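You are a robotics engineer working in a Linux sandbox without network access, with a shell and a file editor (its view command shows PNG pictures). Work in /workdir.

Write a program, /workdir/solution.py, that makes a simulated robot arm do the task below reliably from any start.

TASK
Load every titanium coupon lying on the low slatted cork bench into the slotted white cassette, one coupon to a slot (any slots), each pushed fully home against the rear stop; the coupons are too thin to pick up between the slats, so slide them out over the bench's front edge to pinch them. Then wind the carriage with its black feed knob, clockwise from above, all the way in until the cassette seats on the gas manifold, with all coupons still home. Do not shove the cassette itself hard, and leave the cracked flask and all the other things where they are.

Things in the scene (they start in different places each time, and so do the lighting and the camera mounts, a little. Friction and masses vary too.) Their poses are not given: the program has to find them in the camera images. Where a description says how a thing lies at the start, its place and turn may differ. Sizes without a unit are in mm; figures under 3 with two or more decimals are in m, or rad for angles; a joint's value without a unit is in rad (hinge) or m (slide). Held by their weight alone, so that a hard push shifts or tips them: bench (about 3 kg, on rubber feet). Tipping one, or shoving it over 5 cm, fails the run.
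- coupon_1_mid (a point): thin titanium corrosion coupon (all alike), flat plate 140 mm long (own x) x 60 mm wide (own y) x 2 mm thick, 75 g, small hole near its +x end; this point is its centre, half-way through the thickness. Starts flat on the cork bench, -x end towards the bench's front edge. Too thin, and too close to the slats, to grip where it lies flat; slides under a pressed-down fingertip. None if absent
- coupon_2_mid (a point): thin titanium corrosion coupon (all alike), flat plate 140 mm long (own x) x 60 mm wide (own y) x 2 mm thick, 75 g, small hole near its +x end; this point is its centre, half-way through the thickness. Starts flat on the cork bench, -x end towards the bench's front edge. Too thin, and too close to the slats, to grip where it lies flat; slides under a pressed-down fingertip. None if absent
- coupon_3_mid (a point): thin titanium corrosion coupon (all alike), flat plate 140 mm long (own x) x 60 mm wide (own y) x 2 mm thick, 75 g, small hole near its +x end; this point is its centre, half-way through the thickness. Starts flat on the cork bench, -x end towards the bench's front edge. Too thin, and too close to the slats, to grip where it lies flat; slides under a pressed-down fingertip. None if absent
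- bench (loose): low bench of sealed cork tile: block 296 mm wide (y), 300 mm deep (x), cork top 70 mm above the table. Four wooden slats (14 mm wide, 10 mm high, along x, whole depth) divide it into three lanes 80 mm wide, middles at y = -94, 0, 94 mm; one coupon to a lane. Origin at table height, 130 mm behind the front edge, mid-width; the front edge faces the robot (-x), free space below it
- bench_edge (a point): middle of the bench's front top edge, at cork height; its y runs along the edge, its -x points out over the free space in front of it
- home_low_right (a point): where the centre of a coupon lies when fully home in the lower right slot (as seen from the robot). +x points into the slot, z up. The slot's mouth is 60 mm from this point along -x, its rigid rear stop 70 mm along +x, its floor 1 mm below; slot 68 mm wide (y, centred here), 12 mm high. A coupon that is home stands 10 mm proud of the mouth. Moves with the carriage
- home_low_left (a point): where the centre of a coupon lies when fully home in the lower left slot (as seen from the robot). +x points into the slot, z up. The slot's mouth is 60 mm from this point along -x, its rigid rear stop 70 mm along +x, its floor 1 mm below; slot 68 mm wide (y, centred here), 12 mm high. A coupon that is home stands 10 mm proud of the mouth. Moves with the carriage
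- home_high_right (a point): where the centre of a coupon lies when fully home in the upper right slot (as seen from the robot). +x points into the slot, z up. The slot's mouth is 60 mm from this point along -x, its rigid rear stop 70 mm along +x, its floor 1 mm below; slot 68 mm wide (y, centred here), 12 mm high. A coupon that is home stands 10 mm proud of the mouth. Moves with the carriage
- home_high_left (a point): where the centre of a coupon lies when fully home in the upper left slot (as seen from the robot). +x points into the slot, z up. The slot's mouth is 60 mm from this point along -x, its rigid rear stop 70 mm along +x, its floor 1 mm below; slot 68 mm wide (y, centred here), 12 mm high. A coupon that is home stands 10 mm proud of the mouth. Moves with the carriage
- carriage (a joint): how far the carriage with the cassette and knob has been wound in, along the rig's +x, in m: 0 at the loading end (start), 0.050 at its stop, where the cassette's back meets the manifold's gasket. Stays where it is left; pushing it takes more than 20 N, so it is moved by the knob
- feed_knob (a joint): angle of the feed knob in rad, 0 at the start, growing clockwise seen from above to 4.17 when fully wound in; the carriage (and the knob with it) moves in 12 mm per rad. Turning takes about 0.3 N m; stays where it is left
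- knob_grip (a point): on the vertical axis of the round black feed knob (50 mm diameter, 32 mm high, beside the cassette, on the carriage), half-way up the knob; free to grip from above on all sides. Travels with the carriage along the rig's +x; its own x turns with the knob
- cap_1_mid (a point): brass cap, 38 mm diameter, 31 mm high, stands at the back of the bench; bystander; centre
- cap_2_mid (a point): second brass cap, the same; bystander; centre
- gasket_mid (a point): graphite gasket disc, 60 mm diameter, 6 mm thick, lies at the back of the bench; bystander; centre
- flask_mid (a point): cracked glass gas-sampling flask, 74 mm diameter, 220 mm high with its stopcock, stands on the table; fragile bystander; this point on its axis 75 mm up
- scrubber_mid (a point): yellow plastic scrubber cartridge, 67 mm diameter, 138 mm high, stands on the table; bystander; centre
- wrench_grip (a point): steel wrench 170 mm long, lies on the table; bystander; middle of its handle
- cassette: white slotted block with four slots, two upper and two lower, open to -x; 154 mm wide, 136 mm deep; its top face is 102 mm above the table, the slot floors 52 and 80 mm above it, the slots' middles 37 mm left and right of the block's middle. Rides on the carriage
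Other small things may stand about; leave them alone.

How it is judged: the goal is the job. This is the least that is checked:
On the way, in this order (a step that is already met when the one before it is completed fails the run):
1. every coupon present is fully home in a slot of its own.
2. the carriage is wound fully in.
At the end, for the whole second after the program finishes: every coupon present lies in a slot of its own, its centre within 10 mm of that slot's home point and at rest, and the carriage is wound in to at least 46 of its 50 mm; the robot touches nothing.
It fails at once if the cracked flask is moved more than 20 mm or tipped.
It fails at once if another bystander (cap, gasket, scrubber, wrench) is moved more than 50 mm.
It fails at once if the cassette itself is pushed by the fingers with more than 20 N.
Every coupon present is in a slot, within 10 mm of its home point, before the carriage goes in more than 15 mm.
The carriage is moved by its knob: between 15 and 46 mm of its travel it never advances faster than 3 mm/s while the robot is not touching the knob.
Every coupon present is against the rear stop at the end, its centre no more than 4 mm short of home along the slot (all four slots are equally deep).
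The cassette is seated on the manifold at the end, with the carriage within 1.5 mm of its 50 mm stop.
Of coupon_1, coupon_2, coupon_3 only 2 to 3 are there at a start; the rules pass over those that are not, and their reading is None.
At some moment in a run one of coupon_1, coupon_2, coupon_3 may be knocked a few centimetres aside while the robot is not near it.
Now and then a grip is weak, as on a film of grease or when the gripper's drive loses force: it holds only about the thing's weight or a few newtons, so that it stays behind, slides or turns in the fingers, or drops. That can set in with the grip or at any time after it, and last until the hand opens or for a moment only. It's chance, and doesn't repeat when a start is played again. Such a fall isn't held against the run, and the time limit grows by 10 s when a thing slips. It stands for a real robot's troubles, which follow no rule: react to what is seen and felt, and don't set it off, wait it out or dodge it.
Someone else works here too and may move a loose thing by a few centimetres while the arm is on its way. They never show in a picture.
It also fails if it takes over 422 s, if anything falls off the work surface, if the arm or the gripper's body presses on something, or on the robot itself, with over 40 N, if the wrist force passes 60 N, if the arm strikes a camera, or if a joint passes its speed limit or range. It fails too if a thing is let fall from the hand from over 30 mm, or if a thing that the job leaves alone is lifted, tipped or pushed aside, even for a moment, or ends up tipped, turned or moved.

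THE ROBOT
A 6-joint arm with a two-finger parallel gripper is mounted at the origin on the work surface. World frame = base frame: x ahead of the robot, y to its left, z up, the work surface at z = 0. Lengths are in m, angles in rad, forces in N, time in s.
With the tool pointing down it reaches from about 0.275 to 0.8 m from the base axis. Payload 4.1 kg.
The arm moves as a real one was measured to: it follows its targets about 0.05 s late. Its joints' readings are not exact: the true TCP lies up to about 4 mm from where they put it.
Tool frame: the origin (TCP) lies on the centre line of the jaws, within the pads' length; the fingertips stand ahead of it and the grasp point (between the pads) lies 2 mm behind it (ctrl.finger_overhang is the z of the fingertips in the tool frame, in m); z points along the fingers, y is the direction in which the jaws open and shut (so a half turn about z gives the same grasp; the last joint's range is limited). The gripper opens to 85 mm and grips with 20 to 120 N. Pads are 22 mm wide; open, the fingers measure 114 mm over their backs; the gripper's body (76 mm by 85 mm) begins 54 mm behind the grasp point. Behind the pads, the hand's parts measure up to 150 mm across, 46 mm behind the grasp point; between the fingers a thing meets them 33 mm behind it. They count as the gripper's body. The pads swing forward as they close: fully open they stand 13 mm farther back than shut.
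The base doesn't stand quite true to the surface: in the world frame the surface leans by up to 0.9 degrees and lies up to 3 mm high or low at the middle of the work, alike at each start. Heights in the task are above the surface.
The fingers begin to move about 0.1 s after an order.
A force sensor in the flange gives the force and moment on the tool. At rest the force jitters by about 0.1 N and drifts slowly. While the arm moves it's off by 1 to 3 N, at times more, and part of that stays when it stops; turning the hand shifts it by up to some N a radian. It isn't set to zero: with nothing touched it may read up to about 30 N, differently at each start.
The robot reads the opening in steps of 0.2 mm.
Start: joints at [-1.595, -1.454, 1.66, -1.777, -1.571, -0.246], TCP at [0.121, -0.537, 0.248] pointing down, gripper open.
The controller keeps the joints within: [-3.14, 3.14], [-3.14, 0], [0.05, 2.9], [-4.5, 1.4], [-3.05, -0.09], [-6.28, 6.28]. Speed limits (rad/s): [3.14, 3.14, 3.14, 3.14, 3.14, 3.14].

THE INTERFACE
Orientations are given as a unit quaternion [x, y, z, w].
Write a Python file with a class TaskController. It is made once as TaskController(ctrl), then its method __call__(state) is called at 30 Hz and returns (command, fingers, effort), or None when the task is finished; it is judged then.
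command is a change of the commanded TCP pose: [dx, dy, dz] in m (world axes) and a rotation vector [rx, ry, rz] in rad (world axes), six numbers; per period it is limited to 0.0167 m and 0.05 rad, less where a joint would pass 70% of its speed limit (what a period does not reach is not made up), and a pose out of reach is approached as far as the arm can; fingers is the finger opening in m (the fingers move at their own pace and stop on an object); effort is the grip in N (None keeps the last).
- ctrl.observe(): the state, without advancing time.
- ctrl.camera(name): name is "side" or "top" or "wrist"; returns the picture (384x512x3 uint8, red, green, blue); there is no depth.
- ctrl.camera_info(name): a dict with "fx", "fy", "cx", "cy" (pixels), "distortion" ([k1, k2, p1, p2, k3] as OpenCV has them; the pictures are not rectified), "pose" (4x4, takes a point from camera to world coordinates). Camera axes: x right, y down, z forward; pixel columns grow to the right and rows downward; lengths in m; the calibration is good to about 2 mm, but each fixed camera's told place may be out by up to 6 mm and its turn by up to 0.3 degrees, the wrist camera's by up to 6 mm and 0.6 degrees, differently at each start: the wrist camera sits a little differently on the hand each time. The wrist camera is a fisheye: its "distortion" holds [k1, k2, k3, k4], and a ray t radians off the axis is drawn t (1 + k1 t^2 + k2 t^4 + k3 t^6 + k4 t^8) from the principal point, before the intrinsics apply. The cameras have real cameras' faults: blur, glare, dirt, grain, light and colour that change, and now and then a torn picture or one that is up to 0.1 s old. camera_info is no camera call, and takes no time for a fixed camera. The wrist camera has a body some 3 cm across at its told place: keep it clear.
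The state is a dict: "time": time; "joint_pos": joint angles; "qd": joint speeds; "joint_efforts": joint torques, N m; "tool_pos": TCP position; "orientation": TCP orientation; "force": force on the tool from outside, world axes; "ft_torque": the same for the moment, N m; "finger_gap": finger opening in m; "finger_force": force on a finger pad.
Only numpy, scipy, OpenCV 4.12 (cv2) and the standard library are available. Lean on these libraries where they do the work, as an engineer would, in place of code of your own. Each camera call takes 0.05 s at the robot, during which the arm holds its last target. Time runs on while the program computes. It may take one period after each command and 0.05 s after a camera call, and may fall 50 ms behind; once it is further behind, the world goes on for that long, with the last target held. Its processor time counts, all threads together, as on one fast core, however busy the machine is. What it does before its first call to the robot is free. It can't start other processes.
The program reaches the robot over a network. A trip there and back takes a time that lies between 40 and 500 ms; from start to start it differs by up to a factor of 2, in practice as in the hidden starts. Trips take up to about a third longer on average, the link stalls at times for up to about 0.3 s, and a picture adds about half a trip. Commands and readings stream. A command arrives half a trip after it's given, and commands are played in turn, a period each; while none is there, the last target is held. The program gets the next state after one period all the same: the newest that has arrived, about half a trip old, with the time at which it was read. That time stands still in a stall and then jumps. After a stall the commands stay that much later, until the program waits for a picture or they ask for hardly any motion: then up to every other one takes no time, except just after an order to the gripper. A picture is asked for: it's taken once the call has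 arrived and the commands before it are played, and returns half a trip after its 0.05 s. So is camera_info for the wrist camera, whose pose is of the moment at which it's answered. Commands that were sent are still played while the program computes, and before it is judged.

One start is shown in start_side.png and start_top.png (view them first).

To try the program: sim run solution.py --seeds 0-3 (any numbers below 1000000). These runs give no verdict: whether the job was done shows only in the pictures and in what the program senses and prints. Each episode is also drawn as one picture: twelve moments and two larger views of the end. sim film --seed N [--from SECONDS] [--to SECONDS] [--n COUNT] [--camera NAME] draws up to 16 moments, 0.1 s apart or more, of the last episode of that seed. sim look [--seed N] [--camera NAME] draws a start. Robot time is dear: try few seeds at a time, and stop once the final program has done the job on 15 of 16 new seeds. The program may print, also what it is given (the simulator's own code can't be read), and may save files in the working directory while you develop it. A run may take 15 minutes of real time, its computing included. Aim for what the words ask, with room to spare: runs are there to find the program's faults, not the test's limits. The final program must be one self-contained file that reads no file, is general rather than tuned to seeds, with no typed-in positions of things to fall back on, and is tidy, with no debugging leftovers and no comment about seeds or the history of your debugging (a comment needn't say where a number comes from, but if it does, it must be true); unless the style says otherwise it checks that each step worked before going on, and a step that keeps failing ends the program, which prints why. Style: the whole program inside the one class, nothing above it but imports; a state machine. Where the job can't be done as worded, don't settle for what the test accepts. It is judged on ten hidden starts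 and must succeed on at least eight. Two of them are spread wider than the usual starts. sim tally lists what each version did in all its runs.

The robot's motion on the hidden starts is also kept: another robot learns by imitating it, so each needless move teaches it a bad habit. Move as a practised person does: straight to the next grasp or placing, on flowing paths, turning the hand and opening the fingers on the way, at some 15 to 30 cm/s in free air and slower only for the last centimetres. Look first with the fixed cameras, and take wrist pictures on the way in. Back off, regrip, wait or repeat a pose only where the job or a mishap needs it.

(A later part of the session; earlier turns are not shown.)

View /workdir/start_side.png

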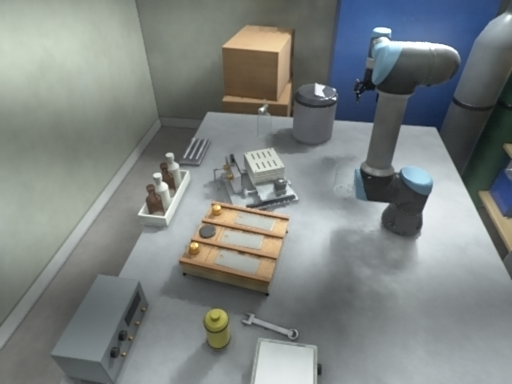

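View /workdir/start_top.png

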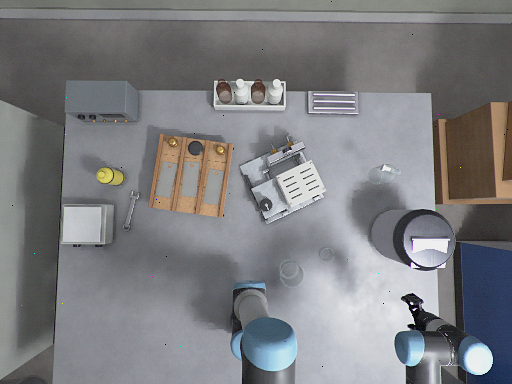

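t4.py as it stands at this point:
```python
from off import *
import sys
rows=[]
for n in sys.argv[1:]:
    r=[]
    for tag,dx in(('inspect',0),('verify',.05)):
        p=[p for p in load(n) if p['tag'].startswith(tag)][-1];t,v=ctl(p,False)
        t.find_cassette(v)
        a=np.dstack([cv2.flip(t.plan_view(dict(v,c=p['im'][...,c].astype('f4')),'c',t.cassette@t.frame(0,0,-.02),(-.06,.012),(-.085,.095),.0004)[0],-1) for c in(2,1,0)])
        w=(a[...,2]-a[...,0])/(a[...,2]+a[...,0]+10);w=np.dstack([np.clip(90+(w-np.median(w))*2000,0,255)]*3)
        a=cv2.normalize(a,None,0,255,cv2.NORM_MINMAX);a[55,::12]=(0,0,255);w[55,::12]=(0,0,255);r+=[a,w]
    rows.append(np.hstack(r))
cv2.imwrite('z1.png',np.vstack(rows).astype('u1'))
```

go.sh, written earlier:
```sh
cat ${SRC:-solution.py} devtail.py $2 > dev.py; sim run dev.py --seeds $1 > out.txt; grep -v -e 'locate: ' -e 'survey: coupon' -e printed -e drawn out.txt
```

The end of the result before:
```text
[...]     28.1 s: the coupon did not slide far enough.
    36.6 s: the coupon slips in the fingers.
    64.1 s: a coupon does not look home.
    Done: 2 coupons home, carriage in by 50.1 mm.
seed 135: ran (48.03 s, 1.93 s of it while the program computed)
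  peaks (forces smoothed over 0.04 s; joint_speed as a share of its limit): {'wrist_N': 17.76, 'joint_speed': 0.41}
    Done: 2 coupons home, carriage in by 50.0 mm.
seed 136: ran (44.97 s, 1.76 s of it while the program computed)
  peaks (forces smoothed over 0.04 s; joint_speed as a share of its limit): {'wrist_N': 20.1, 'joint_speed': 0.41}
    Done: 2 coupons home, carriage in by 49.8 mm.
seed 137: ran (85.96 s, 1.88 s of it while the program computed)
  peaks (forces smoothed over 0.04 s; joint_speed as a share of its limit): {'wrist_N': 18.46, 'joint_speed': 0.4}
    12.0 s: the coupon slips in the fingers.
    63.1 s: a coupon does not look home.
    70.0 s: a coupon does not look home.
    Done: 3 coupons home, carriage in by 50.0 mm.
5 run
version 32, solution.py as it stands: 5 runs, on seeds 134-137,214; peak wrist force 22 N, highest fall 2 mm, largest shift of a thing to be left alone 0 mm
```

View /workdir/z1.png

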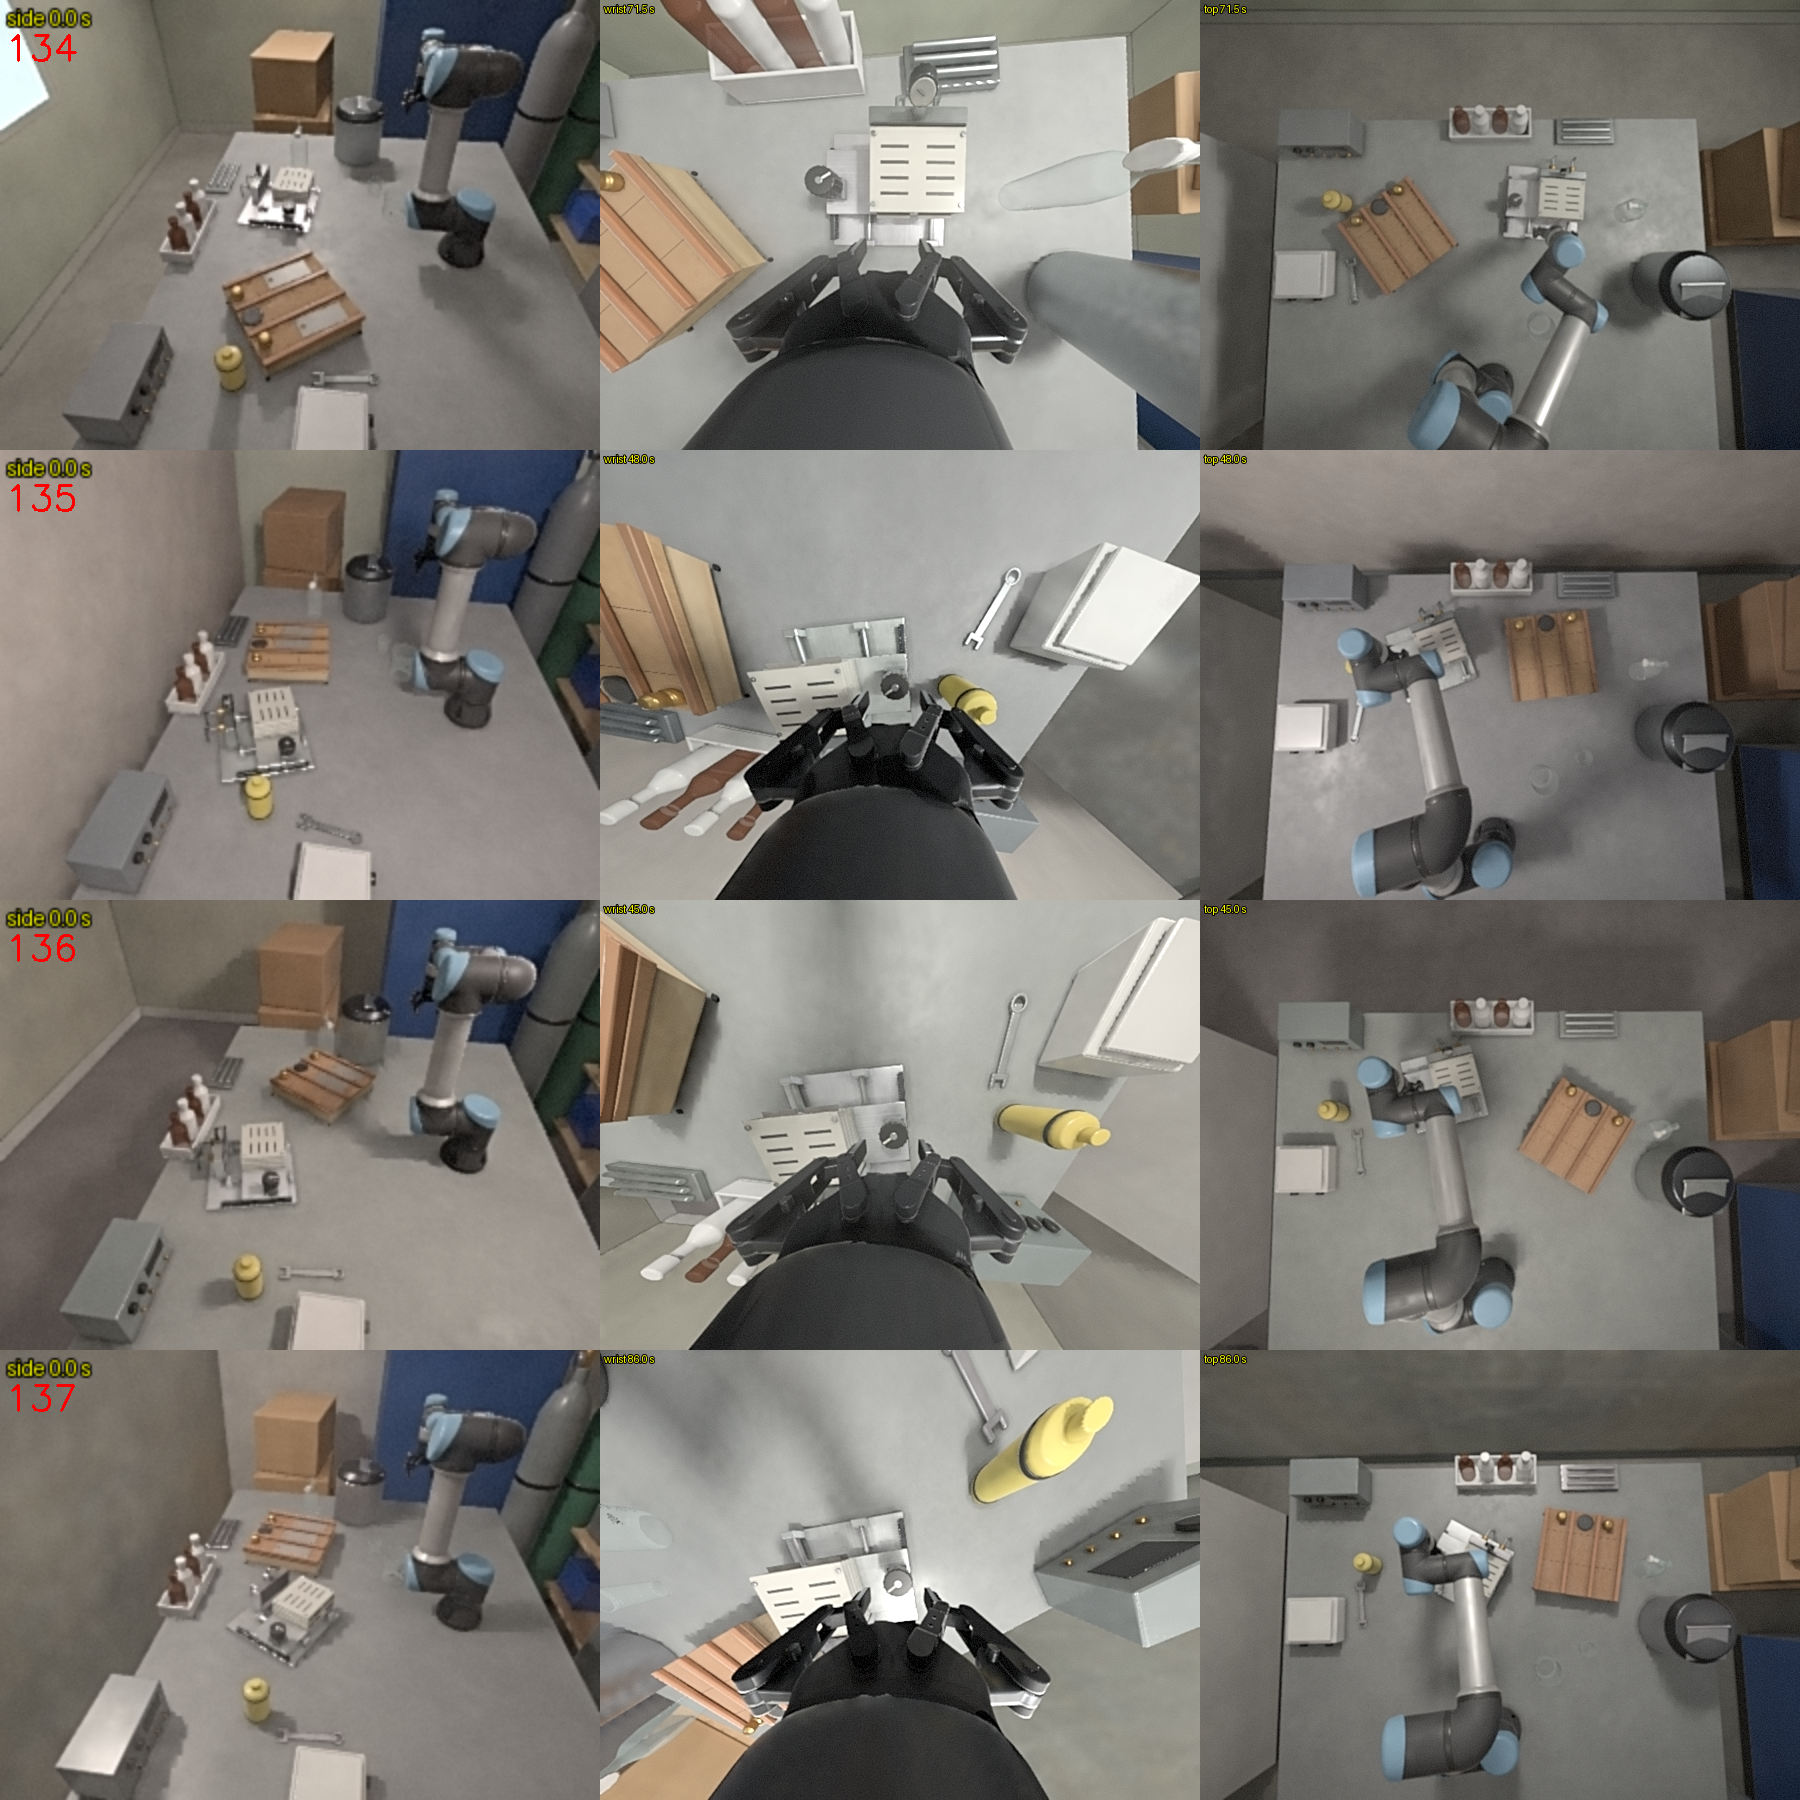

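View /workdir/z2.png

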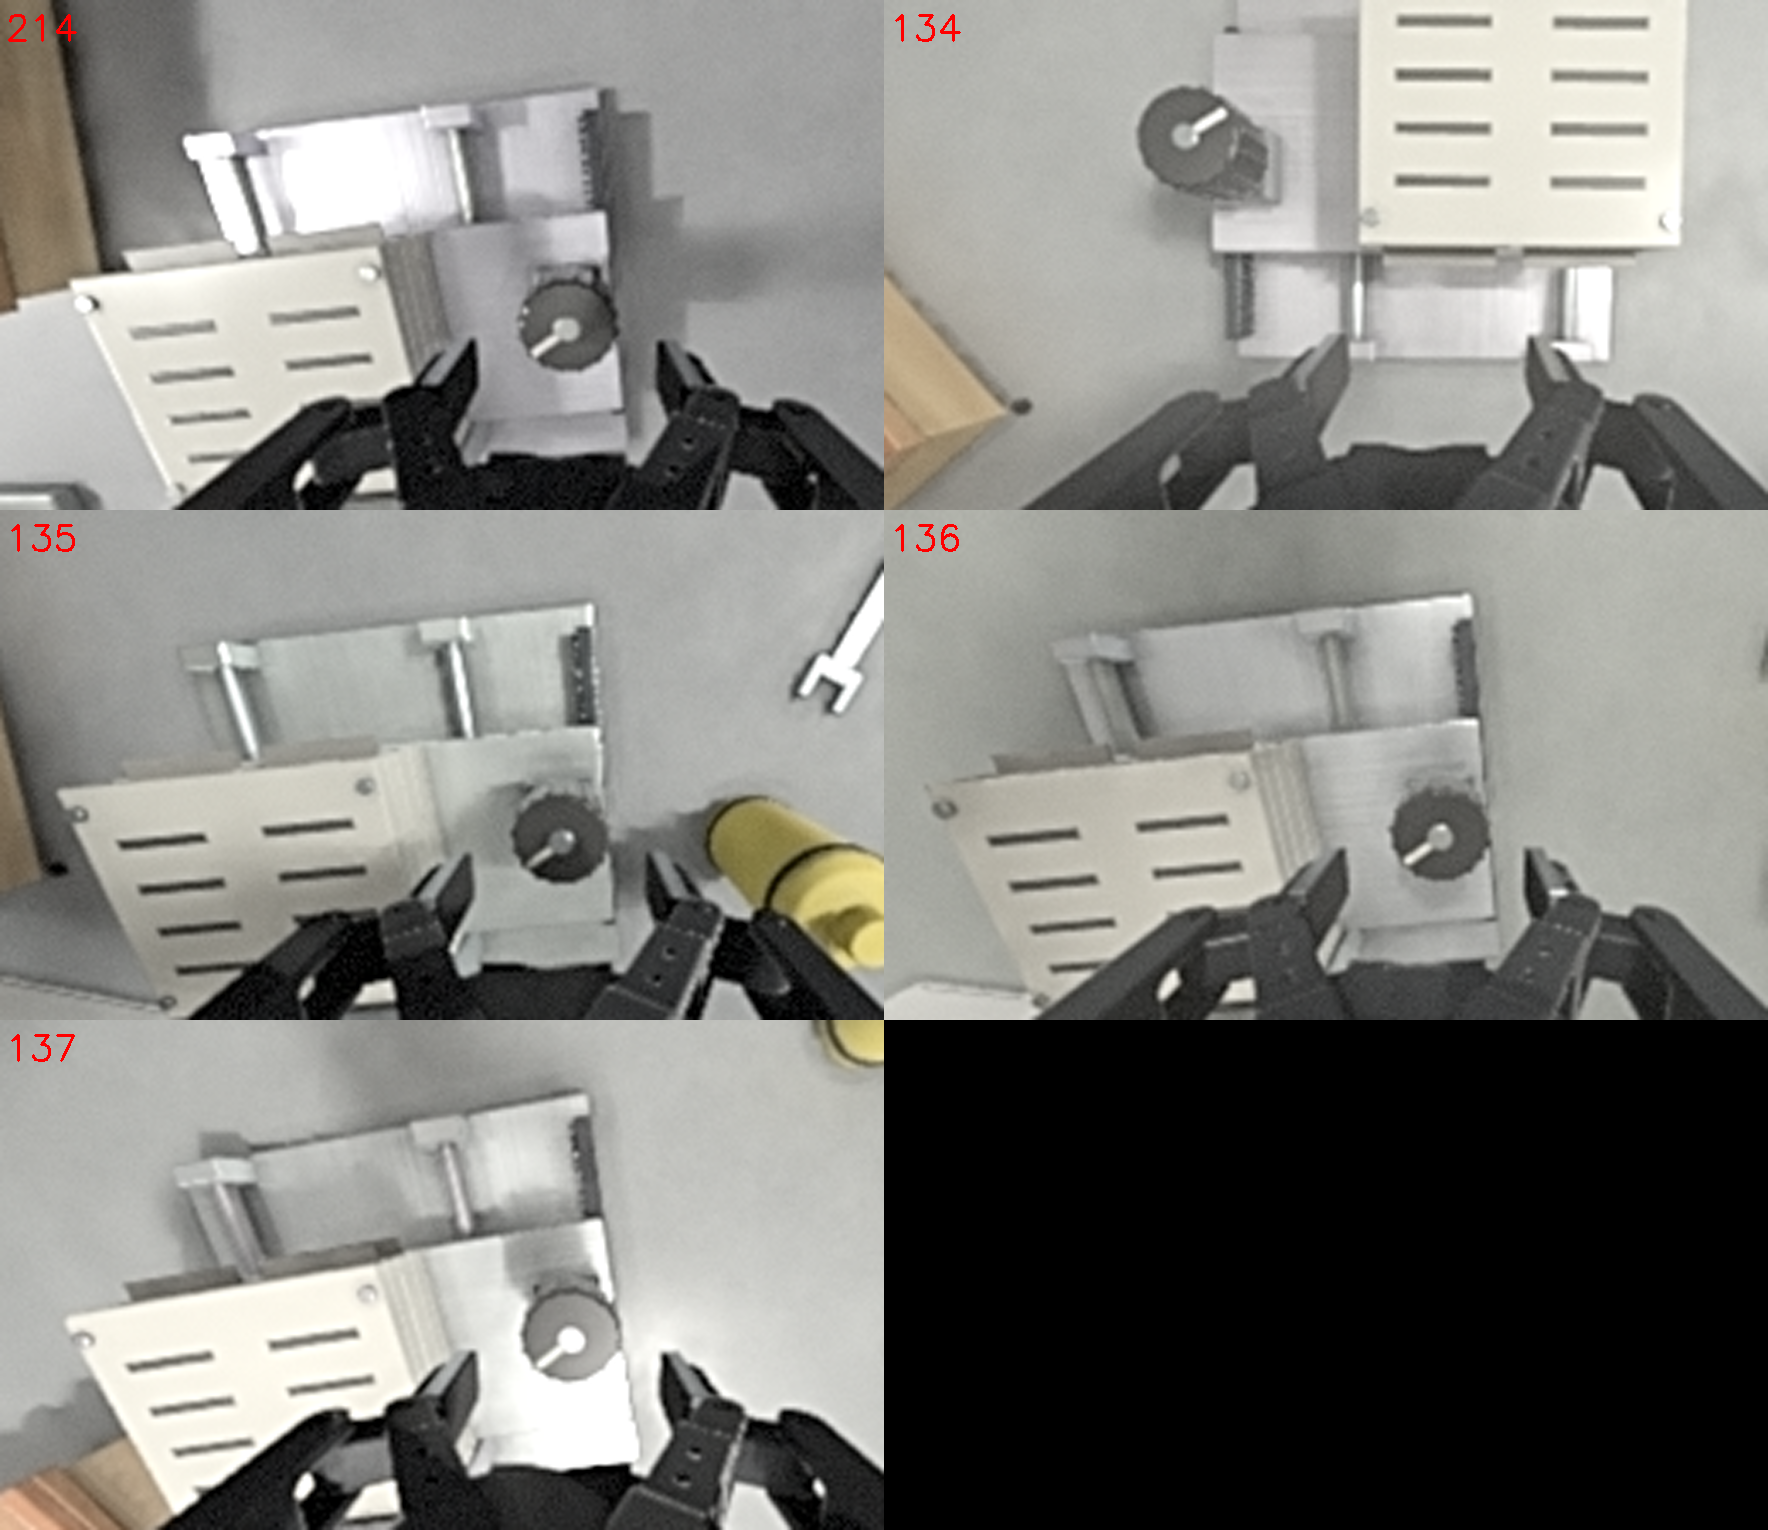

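```bash
cd /workdir && SRC=noted.py sh go.sh 134,137 | grep -e ' id' -e home -e touch -e ' s: ' -e seed; A=($(awk '/ id /{print $2}' out.txt)); python3 t4.py ${A[@]}; grep -n 'locate: coupon' out.txt | head -12
```

View /workdir/z1.png

```text
seed 134: ran (64.65 s, 2.4 s of it while the program computed)
    id 101908_62739
      7.9 slide: touch -0.0023 3.2728
      25.2 slide: touch -0.0002 4.8869
    27.9 s: the coupon did not slide far enough.
      29.5 slide: touch 0.0006 4.7194
    40.1 s: the coupon is not felt against the rear stop.
      45.7 inspect: home (-0.037, -0.022) 0.0100 0.0467 0.0010 True
    56.2 s: a coupon does not look home.
      63.1 inspect: home (-0.037, -0.022) 0.0105 0.0379 0.0000 True
    Done: 2 coupons home, carriage in by 50.0 mm.
seed 137: ran (68.52 s, 1.72 s of it while the program computed)
    id 101908_21476
      7.7 slide: touch -0.0046 3.8492
      26.1 slide: touch 0.0016 4.7436
      43.9 slide: touch -0.0003 3.7122
      58.5 inspect: home (0.037, -0.05) 0.0085 0.0111 0.0055 False
      58.5 inspect: home (-0.037, -0.022) 0.0105 0.0271 0.0058 True
      66.8 verify: home (0.037, -0.022) 0.0105 0.0246 0.0034 True
      66.8 verify: home (-0.037, -0.022) 0.0090 0.0261 0.0017 True
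      66.8 verify: home (0.037, -0.05) 0.0100 0.0227 0.0027 True
    Done: 3 coupons home, carriage in by 50.0 mm.
10:      5.4 locate: coupon [105.4  94.3   1. ] [-3.7  0.   0. ] 0.7269 0.9375
11:      5.4 locate: coupon [110.  -97.1   1. ] [-1.86  0.    0.  ] 0.7106 0.9844
14:      10.6 locate: coupon [122.   91.2   1. ] [0.33 0.   0.  ] 0.6582 0.6406
15:      10.6 locate: coupon [ 24.6 -95.4   1. ] [-1.36  0.    0.  ] 0.4653 1.0000
22:      23.3 locate: coupon [121.3  83.9   1. ] [-0.05  0.   -0.  ] 0.7011 1.0000
25:      27.9 locate: coupon [42.6 92.   1. ] [0.7 0.  0. ] 0.4707 0.7111
29:      31.5 locate: coupon [15.7 93.7  1. ] [0.86 0.   0.  ] 0.3937 0.6571
65:      4.7 locate: coupon [101.7 -89.2   1. ] [2.71 0.   0.  ] 0.7395 0.8906
66:      4.7 locate: coupon [114.3  95.1   1. ] [2.14 0.   0.  ] 0.6908 0.9062
67:      4.7 locate: coupon [115.4  -3.1   1. ] [1.7 0.  0. ] 0.6866 1.0000
70:      10.4 locate: coupon [114.7  95.    1. ] [2.59 0.   0.  ] 0.6972 1.0000
71:      10.4 locate: coupon [115.5  -3.2   1. ] [1.59 0.   0.  ] 0.6849 0.9844
```

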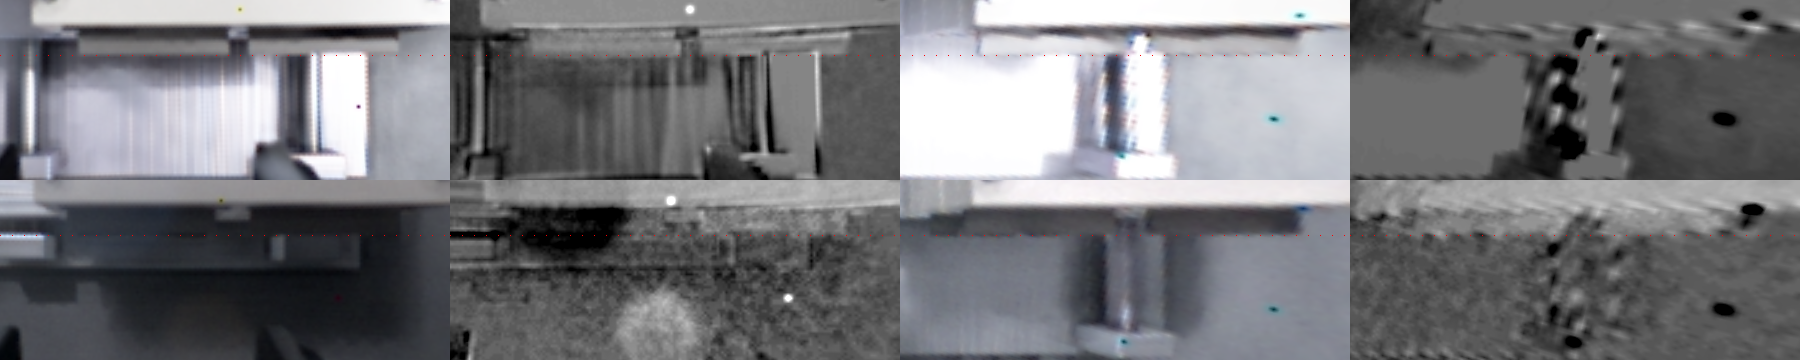

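```bash
cd /workdir && wc -l noted.py && cat noted.py | sed -n 1,420p
```

```bash
cd /workdir && cat noted.py | sed -n 421,800p
```

```bash
cd /workdir && cat noted.py | sed -n '801,$p'
```

```text
1165 noted.py
from itertools import product

import cv2
import numpy as np
from scipy import ndimage
from scipy.optimize import least_squares
from scipy.spatial.transform import Rotation


class TaskController:
    """Loads the coupons into the cassette and winds the carriage in.

    A state machine. Each state is a generator that yields one hand pose per
    control period and returns the name of the next state:

        survey
        for each coupon: approach, locate, slide, locate, pinch, carry, aim,
                         insert, push
        inspect, wind, verify, finish

    Mishaps lead through slipped, put_back, search, retrieve and reach_in.

    Poses are 4x4 matrices, in the world frame unless said otherwise. Frames:
      bench     middle of the cork's front top edge, x along the lanes
      cassette  middle of its front top edge, x into the slots
      coupon    its centre, x towards the nose, the end that enters the slot
    """

    DT = 1 / 30

    # Shapes of the things, in m, each in its own frame.
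    COUPON_HALF = (0.070, 0.030)
    BENCH_TOP, BENCH_DEPTH, BENCH_HALF_WIDTH = 0.070, 0.300, 0.148
    LANES, SLATS, SLAT_HEIGHT = (-0.094, 0.0, 0.094), (-0.141, -0.047, 0.047, 0.141), 0.010
    CASSETTE_TOP = 0.102
    VENTS = [(0.030 + 0.025 * i, y) for i in range(4) for y in (-0.037, 0.037)]
    VENT_HALF, VENT_MIDDLE = (0.0026, 0.0227), 0.0675
    LOW_SLOT = (0.037, -0.050)                          # y and floor height
    HIGH_SLOTS = ((-0.037, -0.022), (0.037, -0.022))    # in the order of loading
    PROUD = 0.010
    KNOB_TOP = (0.050, 0.160, 0.0)                      # in the cassette frame
    KNOB_WIDTH, HUB_RADIUS, POINTER_HALF = 0.050, 0.0064, 0.0018
    FEED, FULL_TURN = 0.012, 4.17

    # The hand and how it is used.
    PAD_HALF = 0.011
    TILT = np.radians(15)       # leaning back keeps the knuckles off the cassette
    FAST, NEAR = 0.27, 0.12     # m/s in free air and close to things
    OVERHANG = 0.046            # of a coupon, over the bench's edge
    GRIP_INSET = 0.013          # from the coupon's end to the middle of the pads
    GRIP_DEPTH = 0.011          # from the fingertips to the coupon
    PINCH_GAP, PUSH_GAP = 0.078, 0.024
    SPRING = 4e-5               # m by which a reading sinks per N on the fingertips
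    MAX_TRIES = 5

    def __init__(self, ctrl):
        cv2.setNumThreads(1)
        self.ctrl = ctrl
        self.state, self.running = "survey", None
        self.tries = {}
        self.now = None             # newest robot state
        self.hand = None            # commanded TCP pose
        self.step = np.zeros(6)     # last command
        self.fingers, self.effort = 0.085, 60.0
        self.unloaded = None        # force reading with nothing touched
        self.lens = self.mount = None
        self.bench = self.cassette = None
        self.touched = False        # whether the bench's height has been felt
        self.total = 0
        self.coupons = []           # those on the bench, in the bench frame
        self.coupon = None          # the one being worked on, in the bench frame
        self.held = None            # the one in the hand, in the tool frame
        self.stray = None           # where a lost one was last known to be
        self.slot = None
        self.loaded = []            # slots, the one last pushed at the end
        self.pushed_again = []
        self.turned = 0.0           # knob angle
        self.patterns = {
            "bench": self.kernels(self.bench_pattern, 0.255, 0.006, 56, 4),
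            "coupon": self.kernels(self.coupon_pattern, 0.093, 0.003, 24, 4),
            "cassette": self.kernels(self.cassette_pattern, 0.092, 0.0025, 57, 3),
            "knob": self.kernels(self.knob_pattern, 0.023, 0.001, 177, 6),
        }

    def __call__(self, state):
        self.now = state
        if self.hand is None:
            self.hand = self.measured()
        while self.state != "done":
            if self.running is None:
                self.running = getattr(self, self.state)()
            try:
                target = next(self.running)
            except StopIteration as finished:
                self.state, self.running = finished.value, None
                continue
            self.step, self.hand = self.difference(target, self.hand), target
            return self.step, self.fingers, self.effort
        return None

    # ------------------------------------------------------------------ poses

    @staticmethod
    def frame(x=0.0, y=0.0, z=0.0, yaw=0.0, pitch=0.0, roll=0.0):
        cy, sy, cp, sp, cr, sr = (f(a) for a in (yaw, pitch, roll) for f in (np.cos, np.sin))
        return np.array([[cy * cp, cy * sp * sr - sy * cr, cy * sp * cr + sy * sr, x],
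                         [sy * cp, sy * sp * sr + cy * cr, sy * sp * cr - cy * sr, y],
                         [-sp, cp * sr, cp * cr, z],
                         [0.0, 0.0, 0.0, 1.0]])

    @staticmethod
    def apply(pose, points):
        return np.asarray(points) @ pose[:3, :3].T + pose[:3, 3]

    @staticmethod
    def yaw(pose):
        return np.arctan2(pose[1, 0], pose[0, 0])

    def level(self, pose):
        return self.frame(*pose[:3, 3], self.yaw(pose))

    @staticmethod
    def relative(pose, base):
        return np.linalg.inv(base) @ pose

    @staticmethod
    def difference(pose, base):
        """Shift and rotation vector, in world axes, from base to pose."""
        turn = Rotation.from_matrix(pose[:3, :3] @ base[:3, :3].T)
        return np.r_[pose[:3, 3] - base[:3, 3], turn.as_rotvec()]

    @staticmethod
    def moved(pose, step):
        """The pose after a shift and an optional rotation vector in world axes."""
        result = pose.copy()
        result[:3, 3] += step[:3]
        if len(step) == 6:
            result[:3, :3] = Rotation.from_rotvec(step[3:]).as_matrix() @ pose[:3, :3]
        return result

    def measured(self):
        pose = np.eye(4)
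        pose[:3, :3] = Rotation.from_quat(self.now["orientation"]).as_matrix()
        pose[:3, 3] = self.now["tool_pos"]
        return pose

    def tool(self, base, x, y, z, tilt=TILT, at=(0.0, 0.0, 0.0)):
        """Hand pose, leaning back by tilt, with tool point `at` on (x, y, z) of base."""
        return base @ self.frame(x, y, z, 0.0, -tilt, np.pi) @ self.frame(*np.negative(at))

    def tip(self, gap):
        """Tool z of the fingertips, which swing back as the fingers open."""
        return self.ctrl.finger_overhang - 0.057 * (0.995 - np.sqrt(1 - (gap / 0.114 - 0.103) ** 2))

    # ----------------------------------------------------------------- vision

    def look(self, camera):
        """Takes a picture; returns it as a view: calibration, pose and channels."""
        image = self.ctrl.camera(camera).astype(np.float32)
        self.now = self.ctrl.observe()
        self.unloaded = self.now["force"]
        if camera == "wrist":
            view = dict(self.lens, pose=self.measured() @ self.mount)
        else:
            view = dict(self.ctrl.camera_info(camera))
        red, green, blue = cv2.split(image)
        view["grey"] = (red + green + blue) / 3
        view["metal"] = cv2.merge([view["grey"], 2 * (red - blue)])
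        # Overexposure clips the red first. On cork, as on grey things, red is to green as green is to blue.
        implied = (green + 1) ** 2 / (blue + 1)
        implied *= np.median((red / implied)[(red > 40) & (red < 200)][::7])
        red = red + np.clip((red - 170) / 50, 0, 1) * np.maximum(implied - red, 0)
        view["redness"] = 255 * (red - green) / (red + green + 20)
        view["clear"] = np.ones(red.shape, np.float32)
        if camera == "wrist":
            view["clear"] = self.not_hand(view)
        return view

    def not_hand(self, view):
        """Mask of the wrist picture that is 0 where the hand is in the way."""
        inner = self.now["finger_gap"] / 2 - 0.001
        tip = self.tip(self.now["finger_gap"])
        boxes = [((-0.025, 0.025), (-0.043, 0.043), (-0.110, -0.074))]
        for side in (-1, 1):
            boxes.append(((-0.012, 0.012), (side * inner, side * (inner + 0.017)), (tip - 0.050, tip + 0.001)))
            boxes.append(((-0.018, 0.018), (side * inner, side * (inner / 3 + 0.055)), (-0.085, tip - 0.050)))
        mask = np.ones(view["grey"].shape, np.float32)
        for box in boxes:
            points = np.stack(np.meshgrid(*(np.linspace(a, b, 4) for a, b in box)), -1).reshape(-1, 3)
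            pixels = self.project(view, self.apply(self.measured(), points))
            cv2.fillConvexPoly(mask, cv2.convexHull(pixels.round().astype(np.int32)), 0.0)
        return cv2.erode(mask, np.ones((5, 5), np.uint8))

    @staticmethod
    def project(view, points):
        local = (points - view["pose"][:3, 3]) @ view["pose"][:3, :3]
        x, y, z = np.moveaxis(local, -1, 0)
        k = view["distortion"]
        if len(k) == 4:
            radius = np.hypot(x, y) + 1e-12
            angle = np.arctan2(radius, z)
            scale = angle * np.polyval([*k[::-1], 1.0], angle ** 2) / radius
            u, v = x * scale, y * scale
        else:
            x, y = x / z, y / z
            r2 = x * x + y * y
            scale = np.polyval([k[4], k[1], k[0], 1.0], r2)
            u = x * scale + 2 * k[2] * x * y + k[3] * (r2 + 2 * x * x)
            v = y * scale + 2 * k[3] * x * y + k[2] * (r2 + 2 * y * y)
        return np.stack([view["fx"] * u + view["cx"], view["fy"] * v + view["cy"]], -1)

    def plan_view(self, view, channel, plane, x_range, y_range, step):
        """A channel redrawn on the xy plane of a pose; returns it, its mask and the grid."""
        x, y = np.meshgrid(np.arange(*x_range, step), np.arange(*y_range, step), indexing="ij")
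        pixels = self.project(view, self.apply(plane, np.dstack([x, y, 0 * x]))).astype(np.float32)
        image = cv2.remap(view[channel], pixels, None, cv2.INTER_LINEAR, borderMode=cv2.BORDER_REPLICATE)
        return image, cv2.remap(view["clear"], pixels, None, cv2.INTER_LINEAR), x, y

    @staticmethod
    def kernels(pattern, radius, step, max_degrees, degrees):
        """pattern(x, y) drawn at a range of turns, as {turn: kernel}."""
        half = int(radius / step)
        x, y = np.mgrid[-half:half + 1, -half:half + 1] * step
        result = {}
        for turn in np.radians(np.arange(-max_degrees, max_degrees + 1, degrees)):
            c, s = np.cos(turn), np.sin(turn)
            result[turn] = pattern(c * x + s * y, c * y - s * x).astype(np.float32)
        return result

    def match(self, image, name, max_turn=np.pi):
        """Best response of a pattern, and its turn, centred on each cell of a plan view."""
        turns = np.array([turn for turn in self.patterns[name] if abs(turn) <= max_turn])
        scores = [cv2.filter2D(image, -1, self.patterns[name][turn], borderType=cv2.BORDER_CONSTANT)
                  for turn in turns]
        return np.max(scores, axis=0), turns[np.argmax(scores, axis=0)]

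    @staticmethod
    def box(x, y, half_x, half_y):
        return (np.abs(x) <= half_x) & (np.abs(y) <= half_y)

    def bench_pattern(self, x, y):
        a, b = self.BENCH_DEPTH / 2, self.BENCH_HALF_WIDTH
        block = self.box(x, y, a, b)
        slats = np.any([self.box(x, y - v, a, 0.010) for v in self.SLATS], axis=0)
        around = self.box(x, y, a + 0.03, b + 0.03) & ~block
        return 0.4 * slats / slats.sum() + 0.1 * block / block.sum() - 0.5 * around / around.sum()

    def coupon_pattern(self, x, y):
        a, b = self.COUPON_HALF
        inside = self.box(x, y, a, b)
        around = self.box(x, y, a + 0.012, b + 0.012) & ~inside
        return 0.4 * around / around.sum() - 0.6 * inside / inside.sum()

    def cassette_pattern(self, x, y):
        vents = np.any([self.box(x + self.VENT_MIDDLE - u, y - v, *self.VENT_HALF) for u, v in self.VENTS], axis=0)
        around = self.box(x, y, 0.058, 0.070) & ~vents
        return vents / vents.sum() - around / around.sum()

    def knob_pattern(self, x, y):
        """A light hub, and a pointer along -x, on a dark disc."""
        radius = np.hypot(x, y)
        hub, disc = radius < self.HUB_RADIUS, (radius > 0.009) & (radius < 0.022)
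        pointer = disc & (x < 0) & (np.abs(y) < self.POINTER_HALF)
        beside = disc & (x < 0) & (np.abs(np.abs(y) - 0.005) < 0.002)
        return 0.5 * (hub / hub.sum() - disc / disc.sum() + pointer / pointer.sum() - beside / beside.sum())

    @staticmethod
    def edge(start, end, brighter, count):
        """Samples along a model edge; rows hold point, tangent and the brighter side."""
        start, end = np.array(start, float), np.array(end, float)
        points = start + np.linspace(0.12, 0.88, count)[:, None] * (end - start)
        tangent = (end - start) / np.linalg.norm(end - start)
        return np.hstack([points, np.tile(np.r_[tangent, brighter], (count, 1))])

    def outline(self, x, y, z, half, counts):
        """Edges of a level rectangle that is darker than its surroundings."""
        a, b = half
        return np.vstack(
            [self.edge((x - a, y + s * b, z), (x + a, y + s * b, z), (0, s, 0), counts[0]) for s in (-1, 1)]
            + [self.edge((x + s * a, y - b, z), (x + s * a, y + b, z), (s, 0, 0), counts[1]) for s in (-1, 1)])

    def find_edges(self, view, channel, pose, edges, reach):
        """Nearest picture edges: pixels, normals, strengths, and which are in view.
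        In a channel of several layers an edge may be brighter on either side."""
        points = self.apply(pose, edges[:, :3])
        pixels = self.project(view, points)
        along = self.project(view, points + 1e-3 * edges[:, 3:6] @ pose[:3, :3].T) - pixels
        brighter = self.project(view, points + 1e-3 * edges[:, 6:] @ pose[:3, :3].T) - pixels
        along /= np.linalg.norm(along, axis=1, keepdims=True)
        normal = along[:, ::-1] * (1, -1)
        normal *= np.sign((normal * brighter).sum(axis=1, keepdims=True))
        offsets = np.arange(-reach - 1, reach + 1.01, 0.25)
        line = pixels[:, None] + offsets[:, None] * normal[:, None]
        profile = np.mean([cv2.remap(view[channel], (line + k * along[:, None]).astype(np.float32), None,
                                     cv2.INTER_LINEAR, borderMode=cv2.BORDER_REPLICATE) for k in (-1, 0, 1)], axis=0)
        slope = 4 * ndimage.gaussian_filter1d(profile, 3, axis=1, order=1, mode="nearest")
        if slope.ndim == 3:
            slope = np.linalg.norm(slope, axis=2)
        rows, peak = np.arange(len(edges)), slope[:, 4:-4].argmax(axis=1) + 4
        before, strength, after = (slope[rows, peak + k] for k in (-1, 0, 1))
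        shift = offsets[peak] + 0.25 * np.clip(0.5 * (before - after) / (before - 2 * strength + after - 1e-6), -1, 1)
        visible = cv2.remap(view["clear"], pixels[None].astype(np.float32), None, cv2.INTER_NEAREST)[0] > 0.5
        return pixels + shift[:, None] * normal, normal, strength, visible

    def fit(self, view, channel, guess, edges, spread, reaches):
        """Refines a pose on picture edges. spread is how far the guess may be out in
        x, y, z, yaw, pitch and roll. Returns the pose and the share of edges that agree."""
        spread = np.array(spread)
        free = spread > 0

        def pose_at(values):
            change = np.zeros(6)
            change[free] = values * spread[free]
            return guess @ self.frame(*change)

        def misfit(values):
            return ((self.project(view, self.apply(pose_at(values), edges[used, :3])) - found[used])
                    * normal[used]).sum(axis=1)

        values = np.zeros(free.sum())
        for reach in reaches:
            found, normal, strength, visible = self.find_edges(view, channel, pose_at(values), edges, reach)
            if visible.sum() < 8:
                return guess, 0.0
            used = visible & (strength > max(1e-3, 0.25 * np.median(strength[visible])))
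            scale = 0.2 * reach
            values = least_squares(lambda v: np.r_[misfit(v) / scale, 0.6 * v], values,
                                   loss="cauchy", max_nfev=8, ftol=1e-3).x
        return pose_at(values), (np.abs(misfit(values)) < 1.0).sum() / visible.sum()

    def calibrate_wrist(self):
        """Corrects the wrist camera's told place by where it sees the open fingertips."""
        self.lens = self.ctrl.camera_info("wrist")
        self.mount = self.relative(self.lens["pose"], self.measured())
        view = self.look("wrist")
        view["clear"][:] = 1
        a, tip = self.PAD_HALF, self.tip(self.now["finger_gap"])
        edges = []
        for side in (-1, 1):
            y = side * self.now["finger_gap"] / 2
            edges += [self.edge((-a, y, tip), (a, y, tip), (0, -side, 0), 10),
                      self.edge((-a, y, tip), (-a, y, tip - 0.030), (0, -side, 0), 8),
                      self.edge((a, y, tip), (a, y + side * 0.006, tip), (1, 0, 0), 6)]
        edges = np.vstack(edges)
        shifts = [self.frame(x, y) for x in (-0.005, 0, 0.005) for y in (-0.005, 0, 0.005)]
        start = max(shifts, key=lambda shift: np.sqrt(np.maximum(
            self.find_edges(view, "grey", self.measured() @ shift, edges, 4)[2], 0)).sum())
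        seen, quality = self.fit(view, "grey", self.measured() @ start, edges,
                                 (0.006, 0.006, 0.006, 0.005, 0, 0), (6, 4, 2, 2))
        self.mount = self.relative(view["pose"], seen)
        return quality > 0.6

    def cork_channel(self, view, plane, x_range, y_range):
        """Adds a channel that runs from -1 on grey things to +1 on cork and wood,
        scaled on an area that holds both."""
        image, clear, _, _ = self.plan_view(view, "redness", plane, x_range, y_range, 0.006)
        values = cv2.blur(image, (2, 2))[clear > 0.5]
        split = np.mean(np.percentile(values, (15, 97)))
        for _ in range(3):
            grey, cork = np.median(values[values <= split]), np.median(values[values >= split])
            split = (grey + cork) / 2
        view["cork"] = np.clip((view["redness"] - split) / max(cork - split, 3), -1, 1).astype(np.float32)

    def find_bench(self, view):
        """Updates the bench's pose, searching near the last one if there is one."""
        depth, half, top = self.BENCH_DEPTH, self.BENCH_HALF_WIDTH, self.SLAT_HEIGHT
        first = self.bench is None
        if first:
            plane, area, max_turn = self.frame(z=self.BENCH_TOP), ((0.2, 1.0), (-0.7, 0.7)), np.pi
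        else:
            plane, area, max_turn = self.bench, ((-0.09, 0.39), (-0.24, 0.24)), 0.3
        self.cork_channel(view, plane, *area)
        image, clear, x, y = self.plan_view(view, "cork", plane @ self.frame(z=0.007), *area, 0.006)
        score, turns = self.match(image * clear, "bench", max_turn)
        best = np.unravel_index(score.argmax(), score.shape)
        guess = plane @ self.frame(x[best], y[best], 0, turns[best]) @ self.frame(-depth / 2)
        edges = [self.edge((0, s * half, top), (depth, s * half, top), (0, -s, 0), 24) for s in (-1, 1)]
        for lane in self.LANES:
            edges.append(self.edge((0, lane - 0.035, 0), (0, lane + 0.035, 0), (1, 0, 0), 8))
        for slat in self.SLATS:
            edges.append(self.edge((depth, slat - 0.004, top), (depth, slat + 0.004, top), (-1, 0, 0), 3))
        edges = np.vstack(edges)
        if not first:
            pose, quality = self.fit(view, "cork", guess, edges, (0.02, 0.01, 0.005, 0.05, 0.001, 0.001), (9, 6, 3, 2))
        # The height can't be seen from above, and a picture must not overrule what has been felt.
        if first or (self.touched and abs(pose[2, 3] - guess[2, 3]) > 0.0025):
            pose, quality = self.fit(view, "cork", guess, edges, (0.02, 0.01, 0, 0.05, 0, 0), (6, 4, 2))
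        self.note("bench", pose, score[best], quality)
        if score[best] < 0.3 or quality < 0.5:
            return False
        self.bench = pose
        return True

    def find_coupons(self, view):
        """The coupons seen on the bench, as poses in the bench frame."""
        plane = self.bench @ self.frame(z=0.001)
        image, clear, x, y = self.plan_view(view, "cork", plane, (-0.06, 0.33), (-0.18, 0.18), 0.003)
        image *= clear * self.box(x - 0.14, y, 0.14, self.BENCH_HALF_WIDTH)
        score, turns = self.match(image, "coupon")
        score[(x < 0) | (x > 0.215)] = 0
        coupons = []
        while score.max() > 0.3:
            best = np.unravel_index(score.argmax(), score.shape)
            guess = self.frame(x[best], y[best], 0.001, turns[best])
            edges = self.outline(0, 0, 0.001, self.COUPON_HALF, (20, 12))
            edges = edges[self.apply(guess, edges[:, :3])[:, 0] > 0.006]
            pose, _ = self.fit(view, "cork", self.bench @ guess, edges, (0.01, 0.005, 0, 0.05, 0, 0), (6, 3, 2))
            # Glare makes a coupon look a little larger, so its height is left free when the fit is judged.
            _, quality = self.fit(view, "cork", pose, edges, (0.002, 0.002, 0.002, 0.01, 0, 0), (2,))
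            self.note("coupon", self.relative(pose, self.bench), score[best], quality)
            pose = self.relative(pose, self.bench)
            if quality > 0.62 and pose[0, 3] > 0:
                coupons.append(pose)
            score[np.abs(y - y[best]) < 0.055] = 0
        return coupons

    def find_cassette(self, view):
        """Updates the cassette's pose from the eight dark vents in its top."""
        first = self.cassette is None
        if first:
```

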